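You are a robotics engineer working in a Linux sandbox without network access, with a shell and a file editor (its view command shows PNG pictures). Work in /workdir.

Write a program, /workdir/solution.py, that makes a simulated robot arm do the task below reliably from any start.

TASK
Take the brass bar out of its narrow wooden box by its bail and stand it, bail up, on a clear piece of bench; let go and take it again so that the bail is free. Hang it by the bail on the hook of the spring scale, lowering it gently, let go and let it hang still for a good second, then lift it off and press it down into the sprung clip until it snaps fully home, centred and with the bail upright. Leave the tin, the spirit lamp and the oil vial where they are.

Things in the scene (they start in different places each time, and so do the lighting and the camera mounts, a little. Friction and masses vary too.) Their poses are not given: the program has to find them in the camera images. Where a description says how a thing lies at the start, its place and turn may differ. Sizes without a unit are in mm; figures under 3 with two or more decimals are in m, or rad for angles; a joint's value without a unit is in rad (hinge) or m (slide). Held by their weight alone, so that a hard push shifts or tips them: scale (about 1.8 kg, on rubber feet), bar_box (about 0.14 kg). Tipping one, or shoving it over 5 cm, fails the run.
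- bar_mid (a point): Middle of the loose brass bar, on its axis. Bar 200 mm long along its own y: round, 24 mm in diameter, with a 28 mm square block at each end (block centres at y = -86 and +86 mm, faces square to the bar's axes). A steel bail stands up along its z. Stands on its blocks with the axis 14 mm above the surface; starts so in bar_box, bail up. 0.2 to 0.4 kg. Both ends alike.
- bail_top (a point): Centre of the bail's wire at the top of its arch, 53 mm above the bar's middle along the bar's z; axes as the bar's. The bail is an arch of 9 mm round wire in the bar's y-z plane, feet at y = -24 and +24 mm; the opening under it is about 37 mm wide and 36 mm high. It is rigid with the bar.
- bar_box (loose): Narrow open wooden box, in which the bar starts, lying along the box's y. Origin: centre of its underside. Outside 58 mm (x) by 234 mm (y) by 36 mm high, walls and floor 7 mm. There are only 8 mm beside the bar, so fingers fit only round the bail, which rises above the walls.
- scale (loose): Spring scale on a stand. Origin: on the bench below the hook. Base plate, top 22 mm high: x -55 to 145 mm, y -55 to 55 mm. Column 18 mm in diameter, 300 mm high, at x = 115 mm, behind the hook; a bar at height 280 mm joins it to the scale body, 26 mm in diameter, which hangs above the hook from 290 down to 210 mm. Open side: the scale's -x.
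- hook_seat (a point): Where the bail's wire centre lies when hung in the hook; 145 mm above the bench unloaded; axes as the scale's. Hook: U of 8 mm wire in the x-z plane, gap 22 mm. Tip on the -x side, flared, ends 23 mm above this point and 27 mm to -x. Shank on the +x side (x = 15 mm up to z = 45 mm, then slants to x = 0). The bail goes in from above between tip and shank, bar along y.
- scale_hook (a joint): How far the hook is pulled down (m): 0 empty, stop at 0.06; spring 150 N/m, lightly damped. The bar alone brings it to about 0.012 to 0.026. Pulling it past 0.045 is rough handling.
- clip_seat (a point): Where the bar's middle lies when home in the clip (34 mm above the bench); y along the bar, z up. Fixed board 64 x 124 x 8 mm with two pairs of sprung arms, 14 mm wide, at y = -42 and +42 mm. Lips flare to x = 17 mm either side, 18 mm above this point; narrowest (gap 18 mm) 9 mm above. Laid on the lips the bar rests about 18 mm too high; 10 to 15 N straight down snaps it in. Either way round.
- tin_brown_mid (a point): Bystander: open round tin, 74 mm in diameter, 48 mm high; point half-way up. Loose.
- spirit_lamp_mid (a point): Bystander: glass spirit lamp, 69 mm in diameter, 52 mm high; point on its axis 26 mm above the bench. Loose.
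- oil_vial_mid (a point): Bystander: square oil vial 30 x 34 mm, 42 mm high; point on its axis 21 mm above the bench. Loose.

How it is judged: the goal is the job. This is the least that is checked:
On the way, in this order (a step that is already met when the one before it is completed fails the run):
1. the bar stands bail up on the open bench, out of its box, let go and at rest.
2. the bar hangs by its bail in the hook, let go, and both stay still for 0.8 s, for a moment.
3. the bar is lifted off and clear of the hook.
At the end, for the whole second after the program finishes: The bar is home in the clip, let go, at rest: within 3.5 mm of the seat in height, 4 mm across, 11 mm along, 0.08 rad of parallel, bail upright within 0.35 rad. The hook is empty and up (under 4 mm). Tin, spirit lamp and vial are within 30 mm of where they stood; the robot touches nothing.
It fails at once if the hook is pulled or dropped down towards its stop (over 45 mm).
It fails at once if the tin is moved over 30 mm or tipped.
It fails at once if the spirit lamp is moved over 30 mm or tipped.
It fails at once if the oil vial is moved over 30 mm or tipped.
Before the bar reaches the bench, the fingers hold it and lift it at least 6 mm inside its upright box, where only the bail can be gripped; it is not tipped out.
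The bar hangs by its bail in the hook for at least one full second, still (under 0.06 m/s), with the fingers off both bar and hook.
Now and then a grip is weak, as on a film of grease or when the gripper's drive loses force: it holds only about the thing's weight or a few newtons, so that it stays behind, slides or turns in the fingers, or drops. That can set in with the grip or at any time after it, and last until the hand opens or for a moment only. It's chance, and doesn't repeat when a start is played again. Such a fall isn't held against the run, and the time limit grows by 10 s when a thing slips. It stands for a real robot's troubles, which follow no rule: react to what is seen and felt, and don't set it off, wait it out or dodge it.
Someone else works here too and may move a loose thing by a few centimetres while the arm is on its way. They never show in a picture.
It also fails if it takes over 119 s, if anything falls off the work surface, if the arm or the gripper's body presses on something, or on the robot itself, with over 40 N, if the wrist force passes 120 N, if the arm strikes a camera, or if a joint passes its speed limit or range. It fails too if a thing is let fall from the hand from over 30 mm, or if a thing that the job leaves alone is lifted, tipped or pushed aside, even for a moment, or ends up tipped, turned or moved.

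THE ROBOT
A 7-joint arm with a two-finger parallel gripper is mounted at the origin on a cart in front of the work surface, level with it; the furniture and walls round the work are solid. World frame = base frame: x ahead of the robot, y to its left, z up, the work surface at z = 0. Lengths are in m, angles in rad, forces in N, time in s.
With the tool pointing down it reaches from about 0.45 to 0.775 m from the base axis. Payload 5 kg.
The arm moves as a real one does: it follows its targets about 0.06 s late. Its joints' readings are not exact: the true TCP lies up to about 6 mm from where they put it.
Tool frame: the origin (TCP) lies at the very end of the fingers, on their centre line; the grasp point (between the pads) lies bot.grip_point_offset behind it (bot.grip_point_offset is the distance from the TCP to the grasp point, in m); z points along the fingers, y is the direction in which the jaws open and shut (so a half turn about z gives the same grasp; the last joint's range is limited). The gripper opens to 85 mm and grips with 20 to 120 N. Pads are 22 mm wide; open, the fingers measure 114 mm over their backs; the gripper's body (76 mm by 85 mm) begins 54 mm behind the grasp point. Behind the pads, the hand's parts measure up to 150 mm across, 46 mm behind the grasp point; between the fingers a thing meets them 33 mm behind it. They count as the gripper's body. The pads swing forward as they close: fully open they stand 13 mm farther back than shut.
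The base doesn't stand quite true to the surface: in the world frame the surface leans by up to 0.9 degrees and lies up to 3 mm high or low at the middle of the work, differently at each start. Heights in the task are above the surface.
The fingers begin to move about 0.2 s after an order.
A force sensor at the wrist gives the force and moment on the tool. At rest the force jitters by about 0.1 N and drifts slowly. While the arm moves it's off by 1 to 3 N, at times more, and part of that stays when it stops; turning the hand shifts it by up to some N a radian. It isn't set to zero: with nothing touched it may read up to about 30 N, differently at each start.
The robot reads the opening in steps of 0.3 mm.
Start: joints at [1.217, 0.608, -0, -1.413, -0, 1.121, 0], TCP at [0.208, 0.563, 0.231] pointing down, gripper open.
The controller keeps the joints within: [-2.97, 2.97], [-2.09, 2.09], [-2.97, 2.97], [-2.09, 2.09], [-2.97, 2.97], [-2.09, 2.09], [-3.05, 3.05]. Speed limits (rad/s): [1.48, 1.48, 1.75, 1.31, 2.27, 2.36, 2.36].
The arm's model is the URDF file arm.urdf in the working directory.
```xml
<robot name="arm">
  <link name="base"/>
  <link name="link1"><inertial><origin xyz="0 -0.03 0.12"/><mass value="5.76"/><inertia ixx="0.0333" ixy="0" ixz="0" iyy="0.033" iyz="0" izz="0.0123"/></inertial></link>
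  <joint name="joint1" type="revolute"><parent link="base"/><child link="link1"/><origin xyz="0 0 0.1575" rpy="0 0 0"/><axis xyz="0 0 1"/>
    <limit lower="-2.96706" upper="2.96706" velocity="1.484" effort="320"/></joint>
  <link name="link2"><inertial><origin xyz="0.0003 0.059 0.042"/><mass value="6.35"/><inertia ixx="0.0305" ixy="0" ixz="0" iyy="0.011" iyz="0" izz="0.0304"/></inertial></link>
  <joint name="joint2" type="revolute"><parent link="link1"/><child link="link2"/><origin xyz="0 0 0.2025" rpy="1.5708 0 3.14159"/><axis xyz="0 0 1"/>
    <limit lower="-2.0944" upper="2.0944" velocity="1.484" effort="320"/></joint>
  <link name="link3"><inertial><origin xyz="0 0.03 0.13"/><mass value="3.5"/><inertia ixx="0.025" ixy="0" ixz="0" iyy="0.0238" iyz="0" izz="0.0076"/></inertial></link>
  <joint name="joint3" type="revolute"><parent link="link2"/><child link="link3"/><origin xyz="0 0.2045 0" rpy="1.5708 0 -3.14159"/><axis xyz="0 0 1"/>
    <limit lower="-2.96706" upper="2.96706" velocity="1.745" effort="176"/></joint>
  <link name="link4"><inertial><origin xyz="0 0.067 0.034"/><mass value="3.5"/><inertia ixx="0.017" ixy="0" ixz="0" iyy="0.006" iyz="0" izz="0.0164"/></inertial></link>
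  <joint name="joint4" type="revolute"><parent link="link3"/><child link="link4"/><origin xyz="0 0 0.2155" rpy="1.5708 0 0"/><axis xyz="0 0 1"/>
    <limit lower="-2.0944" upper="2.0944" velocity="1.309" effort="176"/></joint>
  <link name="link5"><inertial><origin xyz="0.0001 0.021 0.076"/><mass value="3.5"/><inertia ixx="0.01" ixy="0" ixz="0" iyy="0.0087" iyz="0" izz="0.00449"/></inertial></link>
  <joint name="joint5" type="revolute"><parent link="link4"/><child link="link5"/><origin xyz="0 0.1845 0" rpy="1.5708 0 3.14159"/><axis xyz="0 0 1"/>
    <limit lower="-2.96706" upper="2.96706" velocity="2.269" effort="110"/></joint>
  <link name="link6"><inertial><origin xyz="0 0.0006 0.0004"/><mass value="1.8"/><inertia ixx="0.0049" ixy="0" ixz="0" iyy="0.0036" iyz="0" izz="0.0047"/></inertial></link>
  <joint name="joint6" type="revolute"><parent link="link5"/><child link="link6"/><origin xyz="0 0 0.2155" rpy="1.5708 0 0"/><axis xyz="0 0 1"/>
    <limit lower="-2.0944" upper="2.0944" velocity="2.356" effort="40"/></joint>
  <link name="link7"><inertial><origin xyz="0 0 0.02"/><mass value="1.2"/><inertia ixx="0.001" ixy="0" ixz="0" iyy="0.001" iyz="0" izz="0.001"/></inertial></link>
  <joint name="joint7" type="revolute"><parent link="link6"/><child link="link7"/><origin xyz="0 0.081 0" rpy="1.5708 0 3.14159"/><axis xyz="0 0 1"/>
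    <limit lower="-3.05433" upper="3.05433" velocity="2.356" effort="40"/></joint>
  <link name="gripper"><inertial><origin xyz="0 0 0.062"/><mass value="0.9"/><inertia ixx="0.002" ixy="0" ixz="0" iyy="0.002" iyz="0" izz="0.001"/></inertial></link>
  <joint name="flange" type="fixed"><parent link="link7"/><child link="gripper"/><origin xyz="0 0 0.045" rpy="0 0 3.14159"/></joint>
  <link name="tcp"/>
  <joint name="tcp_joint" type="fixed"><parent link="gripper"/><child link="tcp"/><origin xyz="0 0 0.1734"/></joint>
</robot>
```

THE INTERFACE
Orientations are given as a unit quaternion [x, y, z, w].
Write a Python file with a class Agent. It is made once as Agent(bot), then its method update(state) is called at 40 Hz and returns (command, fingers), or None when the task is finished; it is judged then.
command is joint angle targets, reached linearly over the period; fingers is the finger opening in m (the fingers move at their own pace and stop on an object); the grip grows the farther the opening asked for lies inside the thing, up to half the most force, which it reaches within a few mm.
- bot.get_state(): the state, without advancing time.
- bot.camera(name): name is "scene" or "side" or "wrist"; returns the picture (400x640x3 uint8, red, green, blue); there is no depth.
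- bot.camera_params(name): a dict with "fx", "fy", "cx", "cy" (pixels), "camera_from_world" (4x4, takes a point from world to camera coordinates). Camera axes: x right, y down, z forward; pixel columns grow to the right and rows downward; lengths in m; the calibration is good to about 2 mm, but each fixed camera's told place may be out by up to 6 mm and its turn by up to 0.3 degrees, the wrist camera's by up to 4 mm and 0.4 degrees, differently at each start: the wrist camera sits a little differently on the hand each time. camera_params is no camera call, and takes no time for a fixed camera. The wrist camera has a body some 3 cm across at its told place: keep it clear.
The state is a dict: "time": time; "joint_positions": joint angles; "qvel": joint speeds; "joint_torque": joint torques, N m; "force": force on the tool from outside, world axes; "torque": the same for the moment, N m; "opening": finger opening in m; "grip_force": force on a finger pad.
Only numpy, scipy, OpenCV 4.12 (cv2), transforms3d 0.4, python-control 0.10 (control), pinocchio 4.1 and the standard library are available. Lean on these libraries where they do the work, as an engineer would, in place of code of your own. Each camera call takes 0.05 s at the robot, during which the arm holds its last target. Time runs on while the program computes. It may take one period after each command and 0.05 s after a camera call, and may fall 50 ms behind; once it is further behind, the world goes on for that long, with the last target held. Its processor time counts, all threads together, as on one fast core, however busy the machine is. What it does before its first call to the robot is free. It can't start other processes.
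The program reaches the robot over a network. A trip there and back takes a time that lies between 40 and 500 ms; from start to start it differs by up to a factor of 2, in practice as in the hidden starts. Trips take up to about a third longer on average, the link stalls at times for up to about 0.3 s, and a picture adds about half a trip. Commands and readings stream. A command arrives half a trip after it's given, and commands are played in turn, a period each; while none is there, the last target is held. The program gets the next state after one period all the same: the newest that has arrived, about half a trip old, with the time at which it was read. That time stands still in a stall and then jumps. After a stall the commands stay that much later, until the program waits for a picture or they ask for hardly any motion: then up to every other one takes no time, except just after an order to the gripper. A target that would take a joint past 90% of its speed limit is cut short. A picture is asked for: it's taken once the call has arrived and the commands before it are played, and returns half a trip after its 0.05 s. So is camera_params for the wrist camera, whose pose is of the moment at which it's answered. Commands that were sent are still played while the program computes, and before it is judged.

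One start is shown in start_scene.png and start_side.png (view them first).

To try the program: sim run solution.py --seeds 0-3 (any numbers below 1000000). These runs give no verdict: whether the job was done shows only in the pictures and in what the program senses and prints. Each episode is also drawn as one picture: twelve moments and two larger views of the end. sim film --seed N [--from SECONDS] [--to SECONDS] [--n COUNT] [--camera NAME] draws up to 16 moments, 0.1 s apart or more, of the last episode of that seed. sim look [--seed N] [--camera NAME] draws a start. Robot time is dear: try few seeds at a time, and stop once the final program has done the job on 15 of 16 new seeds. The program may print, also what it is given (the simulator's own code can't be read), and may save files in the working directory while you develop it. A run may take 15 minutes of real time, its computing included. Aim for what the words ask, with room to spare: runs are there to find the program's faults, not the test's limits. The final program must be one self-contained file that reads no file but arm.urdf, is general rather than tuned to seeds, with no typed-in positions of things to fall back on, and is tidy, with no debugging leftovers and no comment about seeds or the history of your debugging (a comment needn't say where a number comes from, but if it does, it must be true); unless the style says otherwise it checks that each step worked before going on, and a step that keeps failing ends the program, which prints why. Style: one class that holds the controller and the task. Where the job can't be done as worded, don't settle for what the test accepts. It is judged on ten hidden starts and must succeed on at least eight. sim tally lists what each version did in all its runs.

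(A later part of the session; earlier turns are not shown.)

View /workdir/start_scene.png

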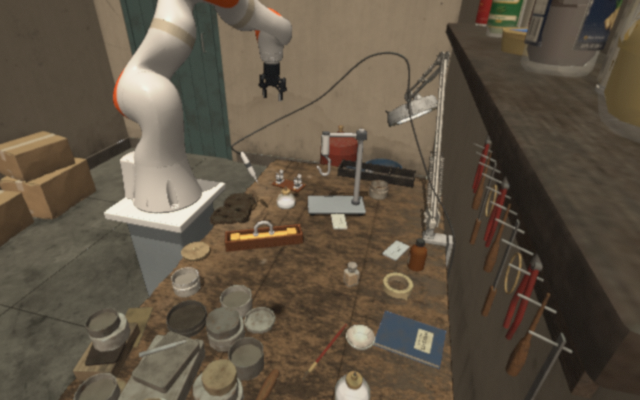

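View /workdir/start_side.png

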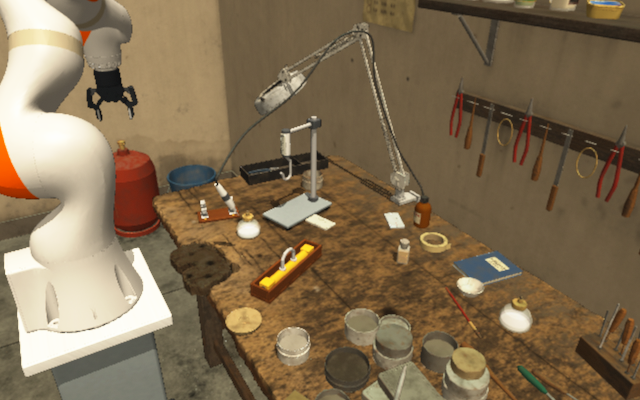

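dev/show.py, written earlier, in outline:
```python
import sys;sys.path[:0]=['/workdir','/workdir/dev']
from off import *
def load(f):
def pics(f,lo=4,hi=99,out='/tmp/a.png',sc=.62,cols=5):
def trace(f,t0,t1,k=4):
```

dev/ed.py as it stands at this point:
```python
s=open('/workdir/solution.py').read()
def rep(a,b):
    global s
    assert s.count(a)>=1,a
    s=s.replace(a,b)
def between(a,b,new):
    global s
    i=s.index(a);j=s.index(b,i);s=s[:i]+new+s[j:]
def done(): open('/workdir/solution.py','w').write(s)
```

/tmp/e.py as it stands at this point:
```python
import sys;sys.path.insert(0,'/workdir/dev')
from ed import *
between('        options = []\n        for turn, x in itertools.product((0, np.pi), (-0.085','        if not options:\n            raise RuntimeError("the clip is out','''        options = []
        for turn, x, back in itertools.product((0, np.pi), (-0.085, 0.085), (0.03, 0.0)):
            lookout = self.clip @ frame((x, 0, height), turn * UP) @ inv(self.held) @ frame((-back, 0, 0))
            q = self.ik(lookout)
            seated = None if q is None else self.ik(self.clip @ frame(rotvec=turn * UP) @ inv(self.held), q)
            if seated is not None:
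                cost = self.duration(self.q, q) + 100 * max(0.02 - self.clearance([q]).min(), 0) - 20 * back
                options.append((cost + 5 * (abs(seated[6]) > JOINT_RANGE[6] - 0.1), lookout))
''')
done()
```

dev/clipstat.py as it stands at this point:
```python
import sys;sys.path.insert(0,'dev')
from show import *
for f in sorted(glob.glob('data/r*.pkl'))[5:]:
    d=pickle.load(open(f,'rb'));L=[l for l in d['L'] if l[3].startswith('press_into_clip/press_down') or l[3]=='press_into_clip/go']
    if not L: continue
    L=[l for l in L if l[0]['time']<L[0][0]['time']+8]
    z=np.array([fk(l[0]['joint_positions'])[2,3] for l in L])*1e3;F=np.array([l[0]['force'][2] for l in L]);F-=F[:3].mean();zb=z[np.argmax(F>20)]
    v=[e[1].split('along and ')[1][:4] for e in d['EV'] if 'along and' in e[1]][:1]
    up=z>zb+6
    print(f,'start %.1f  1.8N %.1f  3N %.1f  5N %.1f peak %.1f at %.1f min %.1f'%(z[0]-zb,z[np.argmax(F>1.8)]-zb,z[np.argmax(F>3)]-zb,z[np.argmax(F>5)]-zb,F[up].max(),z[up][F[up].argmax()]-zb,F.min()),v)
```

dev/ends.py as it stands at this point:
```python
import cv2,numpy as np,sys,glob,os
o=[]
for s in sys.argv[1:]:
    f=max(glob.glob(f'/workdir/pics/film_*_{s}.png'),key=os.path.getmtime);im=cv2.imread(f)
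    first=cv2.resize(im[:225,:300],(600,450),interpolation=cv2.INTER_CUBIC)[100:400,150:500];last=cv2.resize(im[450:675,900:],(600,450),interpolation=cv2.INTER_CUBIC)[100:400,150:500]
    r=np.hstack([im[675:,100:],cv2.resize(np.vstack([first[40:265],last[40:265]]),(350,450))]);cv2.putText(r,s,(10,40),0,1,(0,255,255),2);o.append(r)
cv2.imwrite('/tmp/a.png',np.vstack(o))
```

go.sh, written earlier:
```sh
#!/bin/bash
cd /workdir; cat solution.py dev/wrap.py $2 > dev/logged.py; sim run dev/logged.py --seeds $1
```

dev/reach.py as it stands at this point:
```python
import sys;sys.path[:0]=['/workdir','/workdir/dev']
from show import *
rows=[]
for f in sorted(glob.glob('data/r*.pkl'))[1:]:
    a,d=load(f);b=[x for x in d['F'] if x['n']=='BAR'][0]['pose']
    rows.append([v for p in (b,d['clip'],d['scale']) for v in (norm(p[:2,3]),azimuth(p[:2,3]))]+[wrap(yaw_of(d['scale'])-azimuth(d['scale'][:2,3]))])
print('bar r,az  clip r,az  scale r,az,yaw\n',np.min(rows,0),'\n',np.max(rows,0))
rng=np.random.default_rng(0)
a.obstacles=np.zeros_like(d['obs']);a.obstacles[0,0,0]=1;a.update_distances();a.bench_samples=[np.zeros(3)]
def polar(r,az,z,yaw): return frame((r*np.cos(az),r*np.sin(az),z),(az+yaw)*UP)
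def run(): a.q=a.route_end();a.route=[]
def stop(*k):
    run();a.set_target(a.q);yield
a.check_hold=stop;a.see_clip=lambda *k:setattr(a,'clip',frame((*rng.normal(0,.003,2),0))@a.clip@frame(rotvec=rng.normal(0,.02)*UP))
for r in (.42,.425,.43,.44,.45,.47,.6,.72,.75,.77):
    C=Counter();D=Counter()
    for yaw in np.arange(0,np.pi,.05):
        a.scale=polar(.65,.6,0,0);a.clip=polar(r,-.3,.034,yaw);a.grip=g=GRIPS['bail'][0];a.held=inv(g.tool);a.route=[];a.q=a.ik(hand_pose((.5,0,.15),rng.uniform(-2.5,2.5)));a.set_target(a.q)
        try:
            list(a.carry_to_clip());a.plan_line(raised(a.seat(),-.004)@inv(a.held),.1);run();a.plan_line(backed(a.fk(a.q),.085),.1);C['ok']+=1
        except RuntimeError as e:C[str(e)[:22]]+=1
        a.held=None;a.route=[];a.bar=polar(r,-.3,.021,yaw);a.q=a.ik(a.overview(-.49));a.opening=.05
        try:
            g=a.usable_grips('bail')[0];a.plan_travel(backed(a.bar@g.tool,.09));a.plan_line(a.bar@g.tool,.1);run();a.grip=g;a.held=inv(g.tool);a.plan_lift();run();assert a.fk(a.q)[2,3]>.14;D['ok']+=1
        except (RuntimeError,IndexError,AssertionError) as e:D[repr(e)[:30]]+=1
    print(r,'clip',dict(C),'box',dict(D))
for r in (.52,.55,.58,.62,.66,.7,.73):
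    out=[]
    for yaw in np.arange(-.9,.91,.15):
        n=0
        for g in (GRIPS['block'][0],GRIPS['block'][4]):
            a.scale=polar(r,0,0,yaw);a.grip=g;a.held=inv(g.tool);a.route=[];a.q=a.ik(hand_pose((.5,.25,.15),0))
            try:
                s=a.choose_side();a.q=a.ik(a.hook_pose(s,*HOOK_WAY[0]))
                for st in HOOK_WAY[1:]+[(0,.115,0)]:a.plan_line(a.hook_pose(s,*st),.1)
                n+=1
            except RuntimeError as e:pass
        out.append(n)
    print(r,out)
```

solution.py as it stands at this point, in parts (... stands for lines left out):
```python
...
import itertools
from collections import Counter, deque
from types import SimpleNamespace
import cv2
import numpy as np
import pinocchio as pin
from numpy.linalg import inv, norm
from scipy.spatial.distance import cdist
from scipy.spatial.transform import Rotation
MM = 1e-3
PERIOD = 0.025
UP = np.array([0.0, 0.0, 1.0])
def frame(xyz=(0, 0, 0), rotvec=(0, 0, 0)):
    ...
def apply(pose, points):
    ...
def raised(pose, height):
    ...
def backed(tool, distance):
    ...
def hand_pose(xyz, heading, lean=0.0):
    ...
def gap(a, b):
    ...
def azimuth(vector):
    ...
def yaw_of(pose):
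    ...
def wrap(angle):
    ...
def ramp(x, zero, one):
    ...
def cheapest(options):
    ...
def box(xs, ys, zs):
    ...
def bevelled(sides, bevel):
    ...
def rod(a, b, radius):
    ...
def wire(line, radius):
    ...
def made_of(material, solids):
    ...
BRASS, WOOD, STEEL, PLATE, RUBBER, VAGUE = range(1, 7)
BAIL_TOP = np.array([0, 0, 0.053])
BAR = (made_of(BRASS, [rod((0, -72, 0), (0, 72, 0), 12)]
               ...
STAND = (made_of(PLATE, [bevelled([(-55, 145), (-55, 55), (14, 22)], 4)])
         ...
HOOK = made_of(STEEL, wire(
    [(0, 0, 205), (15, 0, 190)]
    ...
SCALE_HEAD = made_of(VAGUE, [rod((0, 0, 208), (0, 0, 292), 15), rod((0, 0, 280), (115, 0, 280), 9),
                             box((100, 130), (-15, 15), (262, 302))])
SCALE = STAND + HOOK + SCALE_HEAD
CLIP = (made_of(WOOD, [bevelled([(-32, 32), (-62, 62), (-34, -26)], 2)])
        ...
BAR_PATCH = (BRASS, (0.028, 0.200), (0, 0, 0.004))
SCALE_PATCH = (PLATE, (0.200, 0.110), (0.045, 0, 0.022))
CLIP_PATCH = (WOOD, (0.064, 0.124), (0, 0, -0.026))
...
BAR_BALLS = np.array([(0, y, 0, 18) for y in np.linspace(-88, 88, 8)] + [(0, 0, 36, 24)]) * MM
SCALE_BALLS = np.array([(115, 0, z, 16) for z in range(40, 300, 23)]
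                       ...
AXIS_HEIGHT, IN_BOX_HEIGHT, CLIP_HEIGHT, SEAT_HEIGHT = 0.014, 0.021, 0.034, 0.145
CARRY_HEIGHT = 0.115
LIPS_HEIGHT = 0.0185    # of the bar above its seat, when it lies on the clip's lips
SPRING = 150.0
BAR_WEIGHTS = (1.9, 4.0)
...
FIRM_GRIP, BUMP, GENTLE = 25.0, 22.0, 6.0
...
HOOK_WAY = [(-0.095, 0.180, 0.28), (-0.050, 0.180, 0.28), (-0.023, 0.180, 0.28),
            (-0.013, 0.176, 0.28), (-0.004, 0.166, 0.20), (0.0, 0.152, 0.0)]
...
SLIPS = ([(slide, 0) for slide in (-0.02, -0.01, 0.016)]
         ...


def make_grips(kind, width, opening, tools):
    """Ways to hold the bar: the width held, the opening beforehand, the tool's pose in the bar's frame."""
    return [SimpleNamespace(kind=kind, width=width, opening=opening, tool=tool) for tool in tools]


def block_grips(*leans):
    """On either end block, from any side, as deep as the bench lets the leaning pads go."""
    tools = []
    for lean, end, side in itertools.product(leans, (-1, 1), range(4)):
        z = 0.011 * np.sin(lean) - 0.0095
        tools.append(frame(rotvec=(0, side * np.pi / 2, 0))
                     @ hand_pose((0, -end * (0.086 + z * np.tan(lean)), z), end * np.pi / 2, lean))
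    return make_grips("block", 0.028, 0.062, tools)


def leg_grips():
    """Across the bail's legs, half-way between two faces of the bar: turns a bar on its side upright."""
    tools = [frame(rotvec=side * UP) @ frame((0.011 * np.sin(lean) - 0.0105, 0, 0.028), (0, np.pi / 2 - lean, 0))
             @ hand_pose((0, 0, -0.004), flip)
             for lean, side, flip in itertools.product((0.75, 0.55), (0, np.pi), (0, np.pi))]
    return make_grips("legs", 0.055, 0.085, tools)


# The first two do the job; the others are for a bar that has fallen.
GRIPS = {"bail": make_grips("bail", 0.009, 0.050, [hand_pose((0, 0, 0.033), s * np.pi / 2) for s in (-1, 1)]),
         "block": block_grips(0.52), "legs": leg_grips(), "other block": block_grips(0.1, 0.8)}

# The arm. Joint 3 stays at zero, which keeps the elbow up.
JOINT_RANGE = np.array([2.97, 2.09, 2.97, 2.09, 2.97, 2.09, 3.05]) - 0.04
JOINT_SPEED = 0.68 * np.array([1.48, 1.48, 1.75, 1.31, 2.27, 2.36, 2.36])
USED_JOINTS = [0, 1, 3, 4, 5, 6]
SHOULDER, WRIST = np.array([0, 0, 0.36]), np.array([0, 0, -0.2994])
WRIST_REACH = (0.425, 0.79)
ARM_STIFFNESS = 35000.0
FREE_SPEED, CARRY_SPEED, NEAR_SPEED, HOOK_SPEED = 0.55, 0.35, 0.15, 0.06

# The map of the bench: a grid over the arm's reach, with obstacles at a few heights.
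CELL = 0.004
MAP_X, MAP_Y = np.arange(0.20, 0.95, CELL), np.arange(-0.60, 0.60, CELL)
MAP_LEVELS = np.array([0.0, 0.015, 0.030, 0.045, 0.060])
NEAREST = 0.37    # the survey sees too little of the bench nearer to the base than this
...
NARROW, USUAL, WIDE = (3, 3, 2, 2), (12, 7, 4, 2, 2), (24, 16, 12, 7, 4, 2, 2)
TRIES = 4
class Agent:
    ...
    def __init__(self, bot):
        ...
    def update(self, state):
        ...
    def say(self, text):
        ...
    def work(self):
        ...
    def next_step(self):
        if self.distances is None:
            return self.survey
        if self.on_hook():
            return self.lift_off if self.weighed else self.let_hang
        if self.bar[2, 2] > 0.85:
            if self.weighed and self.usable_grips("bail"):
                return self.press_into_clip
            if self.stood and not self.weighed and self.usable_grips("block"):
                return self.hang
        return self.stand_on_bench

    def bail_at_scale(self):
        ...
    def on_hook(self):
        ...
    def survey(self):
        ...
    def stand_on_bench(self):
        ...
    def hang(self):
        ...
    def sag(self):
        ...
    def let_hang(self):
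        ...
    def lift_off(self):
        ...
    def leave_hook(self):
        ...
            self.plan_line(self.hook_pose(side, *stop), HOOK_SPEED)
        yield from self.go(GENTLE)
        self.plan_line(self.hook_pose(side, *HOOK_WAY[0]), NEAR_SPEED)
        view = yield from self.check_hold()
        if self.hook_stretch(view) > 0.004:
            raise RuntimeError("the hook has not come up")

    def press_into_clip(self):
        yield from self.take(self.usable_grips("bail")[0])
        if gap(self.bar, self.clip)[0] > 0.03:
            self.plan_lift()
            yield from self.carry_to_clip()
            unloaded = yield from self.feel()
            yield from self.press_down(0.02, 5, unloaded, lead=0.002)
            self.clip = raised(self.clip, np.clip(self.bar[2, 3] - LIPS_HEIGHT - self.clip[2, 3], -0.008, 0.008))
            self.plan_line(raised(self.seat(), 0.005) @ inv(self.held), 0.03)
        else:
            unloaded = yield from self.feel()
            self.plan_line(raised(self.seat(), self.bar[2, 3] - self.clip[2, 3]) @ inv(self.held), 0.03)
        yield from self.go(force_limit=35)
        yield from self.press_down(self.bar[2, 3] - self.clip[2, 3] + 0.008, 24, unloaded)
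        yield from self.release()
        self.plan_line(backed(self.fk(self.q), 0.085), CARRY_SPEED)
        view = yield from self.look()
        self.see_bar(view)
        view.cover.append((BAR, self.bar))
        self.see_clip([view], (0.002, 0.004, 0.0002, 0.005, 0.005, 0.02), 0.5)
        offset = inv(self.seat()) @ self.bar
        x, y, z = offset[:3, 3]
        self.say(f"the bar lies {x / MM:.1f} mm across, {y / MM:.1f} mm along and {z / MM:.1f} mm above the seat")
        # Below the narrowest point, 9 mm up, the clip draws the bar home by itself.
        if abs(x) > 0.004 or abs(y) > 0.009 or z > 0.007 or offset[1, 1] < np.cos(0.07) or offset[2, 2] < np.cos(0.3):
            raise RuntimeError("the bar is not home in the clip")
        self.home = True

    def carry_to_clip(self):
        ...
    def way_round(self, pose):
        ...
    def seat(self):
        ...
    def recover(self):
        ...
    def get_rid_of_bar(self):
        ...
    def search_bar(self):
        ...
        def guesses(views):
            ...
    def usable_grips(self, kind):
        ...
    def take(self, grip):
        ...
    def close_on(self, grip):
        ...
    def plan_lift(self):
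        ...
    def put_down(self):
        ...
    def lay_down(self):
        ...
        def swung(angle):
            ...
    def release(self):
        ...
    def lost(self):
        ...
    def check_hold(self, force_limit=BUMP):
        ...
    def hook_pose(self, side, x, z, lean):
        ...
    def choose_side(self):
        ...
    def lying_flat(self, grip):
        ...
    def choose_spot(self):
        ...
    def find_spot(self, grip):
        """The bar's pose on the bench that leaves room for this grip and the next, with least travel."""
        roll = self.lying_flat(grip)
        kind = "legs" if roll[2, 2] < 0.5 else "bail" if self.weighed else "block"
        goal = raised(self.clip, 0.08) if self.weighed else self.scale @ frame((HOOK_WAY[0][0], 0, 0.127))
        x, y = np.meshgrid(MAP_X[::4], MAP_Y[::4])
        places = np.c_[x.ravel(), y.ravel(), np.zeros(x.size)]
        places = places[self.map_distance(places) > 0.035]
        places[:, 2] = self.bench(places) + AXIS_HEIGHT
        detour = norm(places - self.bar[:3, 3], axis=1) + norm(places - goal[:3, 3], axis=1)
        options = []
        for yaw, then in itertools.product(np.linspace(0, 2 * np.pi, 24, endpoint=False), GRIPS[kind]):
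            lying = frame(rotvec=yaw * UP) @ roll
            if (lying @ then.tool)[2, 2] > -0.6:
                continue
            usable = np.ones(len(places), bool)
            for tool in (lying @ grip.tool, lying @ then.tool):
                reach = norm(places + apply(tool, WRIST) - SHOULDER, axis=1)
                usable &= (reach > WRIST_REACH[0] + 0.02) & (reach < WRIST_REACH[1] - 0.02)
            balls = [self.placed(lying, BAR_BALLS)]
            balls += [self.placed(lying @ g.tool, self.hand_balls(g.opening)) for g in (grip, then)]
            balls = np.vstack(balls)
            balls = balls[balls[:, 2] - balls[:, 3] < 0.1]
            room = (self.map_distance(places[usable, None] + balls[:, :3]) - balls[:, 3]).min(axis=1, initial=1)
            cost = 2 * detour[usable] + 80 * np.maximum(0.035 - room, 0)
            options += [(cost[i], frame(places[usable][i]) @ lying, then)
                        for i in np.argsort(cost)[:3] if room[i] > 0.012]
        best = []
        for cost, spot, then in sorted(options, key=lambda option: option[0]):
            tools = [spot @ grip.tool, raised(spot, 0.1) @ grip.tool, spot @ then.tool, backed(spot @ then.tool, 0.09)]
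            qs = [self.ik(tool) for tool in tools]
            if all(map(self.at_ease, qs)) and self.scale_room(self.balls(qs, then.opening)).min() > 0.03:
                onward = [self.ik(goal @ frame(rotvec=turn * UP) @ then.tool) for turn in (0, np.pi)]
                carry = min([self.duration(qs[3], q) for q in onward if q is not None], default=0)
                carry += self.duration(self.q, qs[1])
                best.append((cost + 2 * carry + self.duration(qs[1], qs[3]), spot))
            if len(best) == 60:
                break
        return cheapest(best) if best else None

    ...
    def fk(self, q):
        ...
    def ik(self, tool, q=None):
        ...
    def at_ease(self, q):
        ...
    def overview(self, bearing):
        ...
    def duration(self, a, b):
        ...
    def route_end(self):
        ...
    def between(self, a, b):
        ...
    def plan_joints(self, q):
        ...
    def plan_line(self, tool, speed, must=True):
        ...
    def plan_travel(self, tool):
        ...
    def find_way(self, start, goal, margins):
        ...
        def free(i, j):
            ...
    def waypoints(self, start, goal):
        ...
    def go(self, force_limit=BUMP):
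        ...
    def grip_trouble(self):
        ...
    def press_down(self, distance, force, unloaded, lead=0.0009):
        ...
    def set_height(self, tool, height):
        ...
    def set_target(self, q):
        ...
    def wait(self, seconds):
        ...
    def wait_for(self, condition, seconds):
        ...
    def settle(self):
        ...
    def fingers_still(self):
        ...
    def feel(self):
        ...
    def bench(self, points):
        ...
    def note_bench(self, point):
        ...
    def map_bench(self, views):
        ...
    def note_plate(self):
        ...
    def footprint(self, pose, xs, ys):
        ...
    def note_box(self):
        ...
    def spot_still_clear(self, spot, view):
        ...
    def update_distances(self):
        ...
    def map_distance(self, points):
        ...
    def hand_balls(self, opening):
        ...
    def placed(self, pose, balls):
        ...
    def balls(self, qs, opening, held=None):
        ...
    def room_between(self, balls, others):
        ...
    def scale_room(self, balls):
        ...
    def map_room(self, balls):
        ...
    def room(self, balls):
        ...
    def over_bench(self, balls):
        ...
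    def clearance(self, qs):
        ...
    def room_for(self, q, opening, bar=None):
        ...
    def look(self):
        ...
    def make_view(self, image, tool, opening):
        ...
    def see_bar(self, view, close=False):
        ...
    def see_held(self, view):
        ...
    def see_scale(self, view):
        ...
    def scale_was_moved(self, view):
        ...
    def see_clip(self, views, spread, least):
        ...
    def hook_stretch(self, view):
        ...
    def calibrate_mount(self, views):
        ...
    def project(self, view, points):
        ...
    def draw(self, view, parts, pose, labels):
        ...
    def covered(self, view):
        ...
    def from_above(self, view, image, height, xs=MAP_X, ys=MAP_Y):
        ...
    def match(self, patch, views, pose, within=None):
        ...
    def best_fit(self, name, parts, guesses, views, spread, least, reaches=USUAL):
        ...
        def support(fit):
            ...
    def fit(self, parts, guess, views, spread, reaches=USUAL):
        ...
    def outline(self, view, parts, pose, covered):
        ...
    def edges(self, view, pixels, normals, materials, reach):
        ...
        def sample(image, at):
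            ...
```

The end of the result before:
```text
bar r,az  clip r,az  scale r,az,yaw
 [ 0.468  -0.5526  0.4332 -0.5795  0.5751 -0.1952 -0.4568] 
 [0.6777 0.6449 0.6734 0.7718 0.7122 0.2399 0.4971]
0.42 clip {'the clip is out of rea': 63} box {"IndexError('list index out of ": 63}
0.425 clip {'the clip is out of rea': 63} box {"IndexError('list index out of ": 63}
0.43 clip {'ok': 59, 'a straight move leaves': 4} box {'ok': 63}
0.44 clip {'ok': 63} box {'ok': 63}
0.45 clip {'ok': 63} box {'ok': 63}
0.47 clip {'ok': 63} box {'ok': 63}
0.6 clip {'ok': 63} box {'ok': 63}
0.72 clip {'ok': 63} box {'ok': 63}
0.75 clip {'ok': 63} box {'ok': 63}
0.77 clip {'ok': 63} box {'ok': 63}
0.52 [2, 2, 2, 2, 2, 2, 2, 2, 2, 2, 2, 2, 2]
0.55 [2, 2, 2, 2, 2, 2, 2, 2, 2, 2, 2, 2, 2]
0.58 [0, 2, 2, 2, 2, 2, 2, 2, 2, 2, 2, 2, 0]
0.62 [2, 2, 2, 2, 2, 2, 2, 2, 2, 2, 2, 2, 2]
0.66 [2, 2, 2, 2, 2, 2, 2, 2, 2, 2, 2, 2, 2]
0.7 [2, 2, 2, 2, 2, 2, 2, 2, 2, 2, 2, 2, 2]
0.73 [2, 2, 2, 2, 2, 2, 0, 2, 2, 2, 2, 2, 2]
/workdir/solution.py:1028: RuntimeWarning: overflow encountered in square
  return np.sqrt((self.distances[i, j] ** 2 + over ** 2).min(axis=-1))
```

```bash
cd /workdir && python - <<'E'
import sys;sys.path[:0]=['/workdir','/workdir/dev']
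from show import *
P=set()
for f in sorted(glob.glob('data/r*.pkl'))[1:]:
    a,d=load(f);c=d['clip'];P.add((round(norm(c[:2,3]),2),round(c[0,3],2),round(c[1,3],2),round(float(np.arctan(np.tan(azimuth(c[:2,1])))),1)))
for p in sorted(P):print(*p)
E
cat solution.py dev/wrap.py > dev/logged.py; cat >> dev/logged.py <<'E'
_u=Agent.update
def _v(s,st):
    r=_u(s,st)
    if s.distances is not None: print('clip',s.clip[:3,3],norm(s.clip[:2,3]),yaw_of(s.clip));return None
    return r
Agent.update=_v
E
sim run dev/logged.py --seeds 400
```

```text
0.43 0.41 0.14 -0.4
0.44 0.4 0.18 0.1
0.48 0.45 0.17 -0.3
0.49 0.43 0.23 0.3
0.5 0.36 0.35 -0.1
0.5 0.47 -0.16 0.4
0.51 0.48 -0.17 0.2
0.51 0.48 0.17 0.3
0.52 0.44 0.28 -0.5
0.53 0.44 0.29 -0.5
0.53 0.5 0.19 0.1
0.56 0.49 -0.28 0.2
0.59 0.45 0.37 0.1
0.59 0.54 0.24 -0.1
0.6 0.5 -0.33 -0.1
0.6 0.51 0.31 -0.2
0.61 0.57 0.24 -0.0
0.61 0.58 -0.2 0.5
0.62 0.55 0.29 -0.3
0.62 0.58 0.22 -0.5
0.62 0.59 0.22 -0.1
0.63 0.55 -0.3 -0.1
0.65 0.59 -0.27 0.1
0.67 0.63 -0.23 -0.4
seed 400: ran (7.43 s, 0.95 s of it while the program computed)
  peaks (forces smoothed over 0.04 s; joint_speed as a share of its limit): {'wrist_N': 6.99, 'joint_speed': 0.69}
  printed:
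       5.0 s  found the bar, the scale and the clip
    clip [ 0.38767215 -0.18239003  0.034     ] 0.4284341439440775 1.0923346543184396
seed 400 drawn, picture: /workdir/pics/film_57_400.png
1 run
```

```bash
cd /workdir && cat > /tmp/e.py <<'E'
import sys;sys.path.insert(0,'/workdir/dev')
from ed import *
rep('''def block_grips(*leans):''','''def bail_grips(lean):
    """On the top of the bail, either way round."""
    return make_grips("bail", 0.009, 0.050, [backed(hand_pose(BAIL_TOP, s * np.pi / 2, lean), -0.02) for s in (-1, 1)])


def block_grips(*leans):''')
between('# The first two do the job','# The arm. Joint 3','''# The last two are for a bar that has fallen.
GRIPS = {"bail": bail_grips(0.0), "leaning bail": bail_grips(-0.16), "block": block_grips(0.52),
         "legs": leg_grips(), "other block": block_grips(0.1, 0.8)}

''')
rep('''            if self.weighed and self.usable_grips("bail"):''','''            if self.weighed and self.usable_grips(self.grip_for_clip()):''')
rep('''        yield from self.take(self.usable_grips("bail")[0])
        if gap(self.bar, self.clip)[0] > 0.03:''','''        yield from self.take(self.usable_grips(self.grip_for_clip())[0])
        if gap(self.bar, self.clip)[0] > 0.03:''')
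rep('''"legs" if roll[2, 2] < 0.5 else "bail" if self.weighed else "block"''','''"legs" if roll[2, 2] < 0.5 else self.grip_for_clip() if self.weighed else "block"''')
rep('''    def press_into_clip(self):''','''    def grip_for_clip(self):
        """Close to the base, the arm reaches the clip only with the hand leaning outwards."""
        return "bail" if norm(self.clip[:2, 3]) > WRIST_REACH[0] + 0.015 else "leaning bail"

    def press_into_clip(self):''')
rep("WRIST_REACH = (0.425, 0.79)","WRIST_REACH = (0.425, 0.812)")
rep("(reach < WRIST_REACH[1] - 0.02)","(reach < WRIST_REACH[1] - 0.04)")
done()
E
python /tmp/e.py
sed -i "s/a.grip=g=GRIPS\['bail'\]\[0\];a.held=inv(g.tool);a.route=\[\];a.q=a.ik(hand_pose((.5,0/a.grip=g=GRIPS[a.grip_for_clip()][0];a.held=inv(g.tool);a.route=[];a.q=a.ik(hand_pose((.5,0/; s/for r in (.42,.425,.43,.44,.45,.47,.6,.72,.75,.77)/for r in (.40,.41,.42,.43,.439,.441,.45,.6,.75)/; s/for yaw in np.arange(0,np.pi,.05):/for yaw in np.arange(-1.2,1.2,.04)+np.pi\/2:/; s/for r in (.52,.55,.58,.62,.66,.7,.73)/for r in (.52,.55,.58,.62,.66,.7,.72,.73,.74,.75,.76)/; s/np.arange(-.9,.91,.15)/np.arange(-.7,.71,.05)/" dev/reach.py; python dev/reach.py 2>/dev/null
```

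```text
bar r,az  clip r,az  scale r,az,yaw
 [ 0.468  -0.5526  0.4332 -0.5795  0.5751 -0.1952 -0.4568] 
 [0.6777 0.6449 0.6734 0.7718 0.7122 0.2399 0.4971]
0.4 clip {'the clip is out of rea': 11, 'ok': 48, 'a straight move leaves': 1} box {"IndexError('list index out of ": 60}
0.41 clip {'ok': 59, 'a straight move leaves': 1} box {"IndexError('list index out of ": 60}
0.42 clip {'ok': 60} box {"IndexError('list index out of ": 60}
0.43 clip {'ok': 60} box {'ok': 60}
0.439 clip {'ok': 60} box {'ok': 60}
0.441 clip {'ok': 60} box {'ok': 60}
0.45 clip {'ok': 60} box {'ok': 60}
0.6 clip {'ok': 60} box {'ok': 60}
0.75 clip {'ok': 60} box {'ok': 60}
0.52 [2, 2, 2, 2, 2, 2, 2, 2, 2, 2, 2, 2, 2, 2, 2, 2, 2, 2, 2, 2, 2, 2, 2, 2, 2, 2, 2, 2, 2]
0.55 [2, 2, 2, 2, 2, 2, 2, 2, 2, 2, 2, 2, 2, 2, 2, 2, 2, 2, 2, 2, 2, 2, 2, 2, 2, 2, 2, 2, 2]
0.58 [2, 2, 2, 2, 2, 2, 2, 2, 2, 2, 2, 2, 2, 2, 2, 2, 2, 2, 2, 2, 2, 2, 2, 2, 2, 2, 2, 2, 2]
0.62 [2, 2, 2, 2, 2, 2, 2, 2, 2, 2, 2, 2, 2, 2, 2, 2, 2, 2, 2, 2, 2, 2, 2, 2, 2, 2, 2, 2, 2]
0.66 [2, 2, 2, 2, 2, 2, 2, 2, 2, 2, 2, 2, 2, 2, 2, 2, 2, 2, 2, 2, 2, 2, 2, 2, 2, 2, 2, 2, 2]
0.7 [2, 2, 2, 2, 2, 2, 2, 2, 2, 2, 2, 2, 2, 2, 2, 2, 2, 2, 2, 2, 2, 2, 2, 2, 2, 2, 2, 2, 2]
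0.72 [2, 2, 2, 2, 2, 2, 2, 2, 2, 2, 2, 2, 2, 2, 2, 2, 2, 2, 2, 2, 2, 2, 2, 2, 2, 2, 2, 2, 2]
0.73 [2, 2, 2, 2, 2, 2, 2, 2, 2, 2, 2, 2, 2, 2, 2, 2, 2, 2, 2, 2, 2, 2, 2, 2, 2, 2, 2, 2, 2]
0.74 [2, 2, 2, 2, 2, 2, 2, 2, 2, 2, 2, 2, 2, 2, 0, 2, 2, 2, 2, 2, 2, 2, 2, 2, 2, 2, 2, 2, 2]
0.75 [2, 2, 2, 2, 2, 2, 2, 2, 2, 2, 2, 2, 2, 0, 0, 0, 2, 2, 2, 2, 2, 2, 2, 2, 2, 2, 2, 2, 2]
0.76 [2, 2, 2, 2, 2, 2, 2, 2, 2, 2, 2, 2, 0, 0, 0, 0, 0, 2, 2, 2, 2, 2, 2, 2, 2, 2, 2, 2, 2]
```

```bash
cd /workdir && awk 'length>120{print FILENAME":"NR": "length}' solution.py; dev/go.sh 400 | tee /tmp/o.txt; R=$(grep -o 'r[0-9]*\.pkl' /tmp/o.txt | cut -d. -f1); python dev/clipstat.py | tail -4; python dev/show.py pics $R 20 40 "'/tmp/b.png'" .7 3; python dev/ends.py 400
```

View /tmp/b.png

View /tmp/a.png

```text
seed 400: ran (66.15 s, 1.99 s of it while the program computed)
  peaks (forces smoothed over 0.04 s; joint_speed as a share of its limit): {'wrist_N': 50.27, 'joint_speed': 0.69}
  printed:
       5.0 s  found the bar, the scale and the clip
      20.1 s  stood the bar on the bench
      33.5 s  hung the bar (3.1 N)
      36.1 s  the bar has hung still
      42.0 s  lifted the bar off the hook
      49.1 s  stood the bar on the bench
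      64.6 s  the bar lies 0.2 mm across, -2.3 mm along and -1.7 mm above the seat
      64.6 s  done: the bar has been weighed and is home in the clip
    data/r22565566.pkl
seed 400 drawn, picture: /workdir/pics/film_58_400.png
1 run
data/r21391718.pkl start 27.2  1.8N 25.6  3N 23.9  5N 20.6 peak 12.3 at 16.7 min -4.9 ['-5.9']
data/r21750674.pkl start 27.3  1.8N 18.1  3N 18.0  5N 17.2 peak 11.6 at 15.6 min -3.7 ['0.8 ']
data/r21772555.pkl start 27.3  1.8N 18.6  3N 18.4  5N 18.0 peak 9.7 at 17.1 min -5.9 ['-0.4']
data/r22565566.pkl start 27.3  1.8N 19.1  3N 18.2  5N 18.0 peak 10.9 at 15.8 min -5.2 ['-1.7']
20 50.8 BAR 0.98 2 [524.1  40.1  17.2] d [-4.1 -0.1  2.2] [-1.2  0.8 -0. ]
21 51.9 BAR 0.96 2 [523.9  39.1  17.6] d [0.2 1.  0.4] [ 0.2  0.  -0.1]
22 56.2 BAR 0.99 1 [400.5 -93.8 121.5] d [0.4 0.2 0.5] [-0.5 -0.5 -0.2]
22 56.2 CLIP 0.88 5 [ 385.6 -185.8   35.3] d [-4.   0.2  0.1] [ 0.  -0.  -0.2]
23 57.4 BAR 0.97 1 [ 385.7 -186.    63.4] d [0.1 0.2 0.1] [ 0.3 -0.   0. ]
24 64.6 BAR 0.87 2 [ 384.5 -185.6   34.2] d [ 0.4 -1.1 -1.8] [-0.1 -0.3  0.1]
24 64.6 CLIP 1.00 5 [ 386.5 -186.5   35.9] d [-0.2 -1.1 -0. ] [-0.  0.  0.]
```

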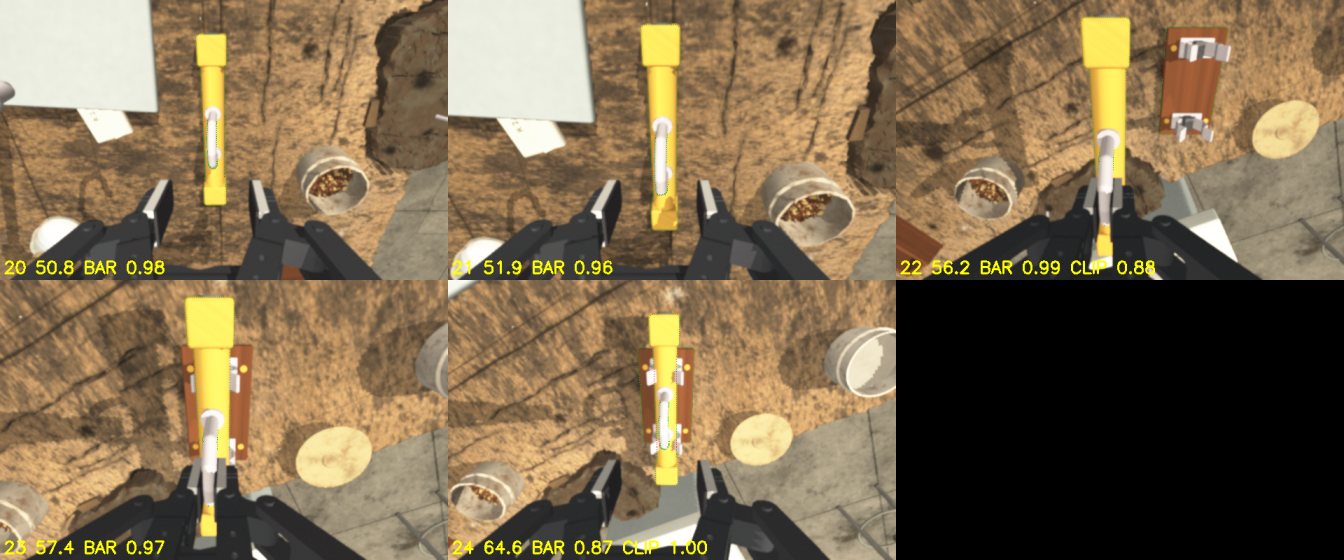

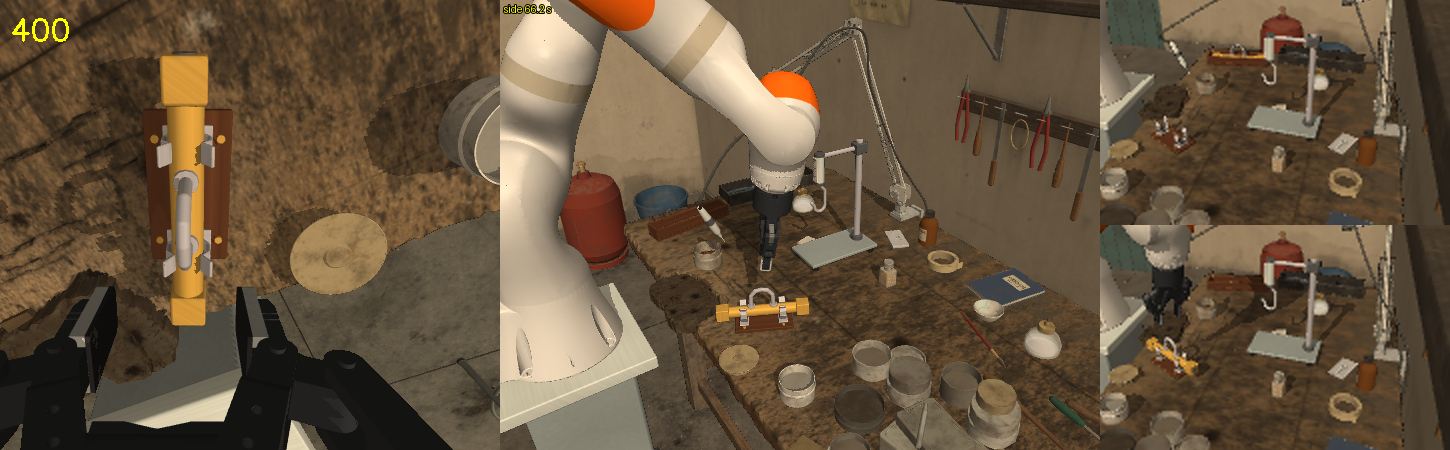

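```bash
cd /workdir && md5sum solution.py; sim run solution.py --seeds 500-503; python dev/ends.py 500 501 502 503
```

View /tmp/a.png

```text
ed5ef072b4c4b3ee82b457dd5d9b3fca  solution.py
seed 500: ran (57.73 s, 2.2 s of it while the program computed)
  peaks (forces smoothed over 0.04 s; joint_speed as a share of its limit): {'wrist_N': 32.24, 'joint_speed': 0.68}; upsets: ['scale was moved 22 mm at 12.4 s']
  printed:
       4.3 s  found the bar, the scale and the clip
      15.7 s  stood the bar on the bench
      28.8 s  hung the bar (3.5 N)
      30.8 s  the bar has hung still
      36.1 s  lifted the bar off the hook
      43.6 s  stood the bar on the bench
      56.3 s  the bar lies 0.0 mm across, 2.8 mm along and -2.2 mm above the seat
      56.3 s  done: the bar has been weighed and is home in the clip
seed 501: ran (74.06 s, 2.58 s of it while the program computed)
  peaks (forces smoothed over 0.04 s; joint_speed as a share of its limit): {'wrist_N': 35.68, 'joint_speed': 0.68}
  printed:
       5.1 s  found the bar, the scale and the clip
      20.4 s  stood the bar on the bench
      33.8 s  hung the bar (2.6 N)
      35.8 s  the bar has hung still
      41.5 s  lifted the bar off the hook
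      49.2 s  stood the bar on the bench
      54.0 s  'press into clip' failed: the grip has weakened
      57.0 s  found the bar again
      72.6 s  the bar lies 0.1 mm across, -1.8 mm along and -0.1 mm above the seat
      72.6 s  done: the bar has been weighed and is home in the clip
seed 502: ran (66.6 s, 2.48 s of it while the program computed)
  peaks (forces smoothed over 0.04 s; joint_speed as a share of its limit): {'wrist_N': 28.7, 'joint_speed': 0.69}; upsets: ['scale was moved 20 mm at 23.0 s']
  printed:
       4.6 s  found the bar, the scale and the clip
      17.1 s  stood the bar on the bench
      31.0 s  hung the bar (3.7 N)
      33.1 s  the bar has hung still
      38.7 s  lifted the bar off the hook
      48.4 s  stood the bar on the bench
      65.1 s  the bar lies -0.8 mm across, -0.1 mm along and -0.8 mm above the seat
      65.1 s  done: the bar has been weighed and is home in the clip
seed 503: ran (77.38 s, 3.81 s of it while the program computed)
  peaks (forces smoothed over 0.04 s; joint_speed as a share of its limit): {'wrist_N': 28.29, 'joint_speed': 0.69}
  printed:
       4.9 s  found the bar, the scale and the clip
      11.6 s  'stand on bench' failed: the grip has weakened
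      14.8 s  found the bar again
      26.6 s  stood the bar on the bench
      39.7 s  hung the bar (3.8 N)
      42.1 s  the bar has hung still
      47.9 s  lifted the bar off the hook
      49.1 s  'lift off' failed: the bar has slipped in the fingers
      58.3 s  found the bar again
      75.9 s  the bar lies 0.3 mm across, -3.9 mm along and -1.9 mm above the seat
      75.9 s  done: the bar has been weighed and is home in the clip
seed 500 drawn, picture: /workdir/pics/film_62_500.png
seed 501 drawn, picture: /workdir/pics/film_62_501.png
seed 502 drawn, picture: /workdir/pics/film_62_502.png
seed 503 drawn, picture: /workdir/pics/film_62_503.png
4 run
```

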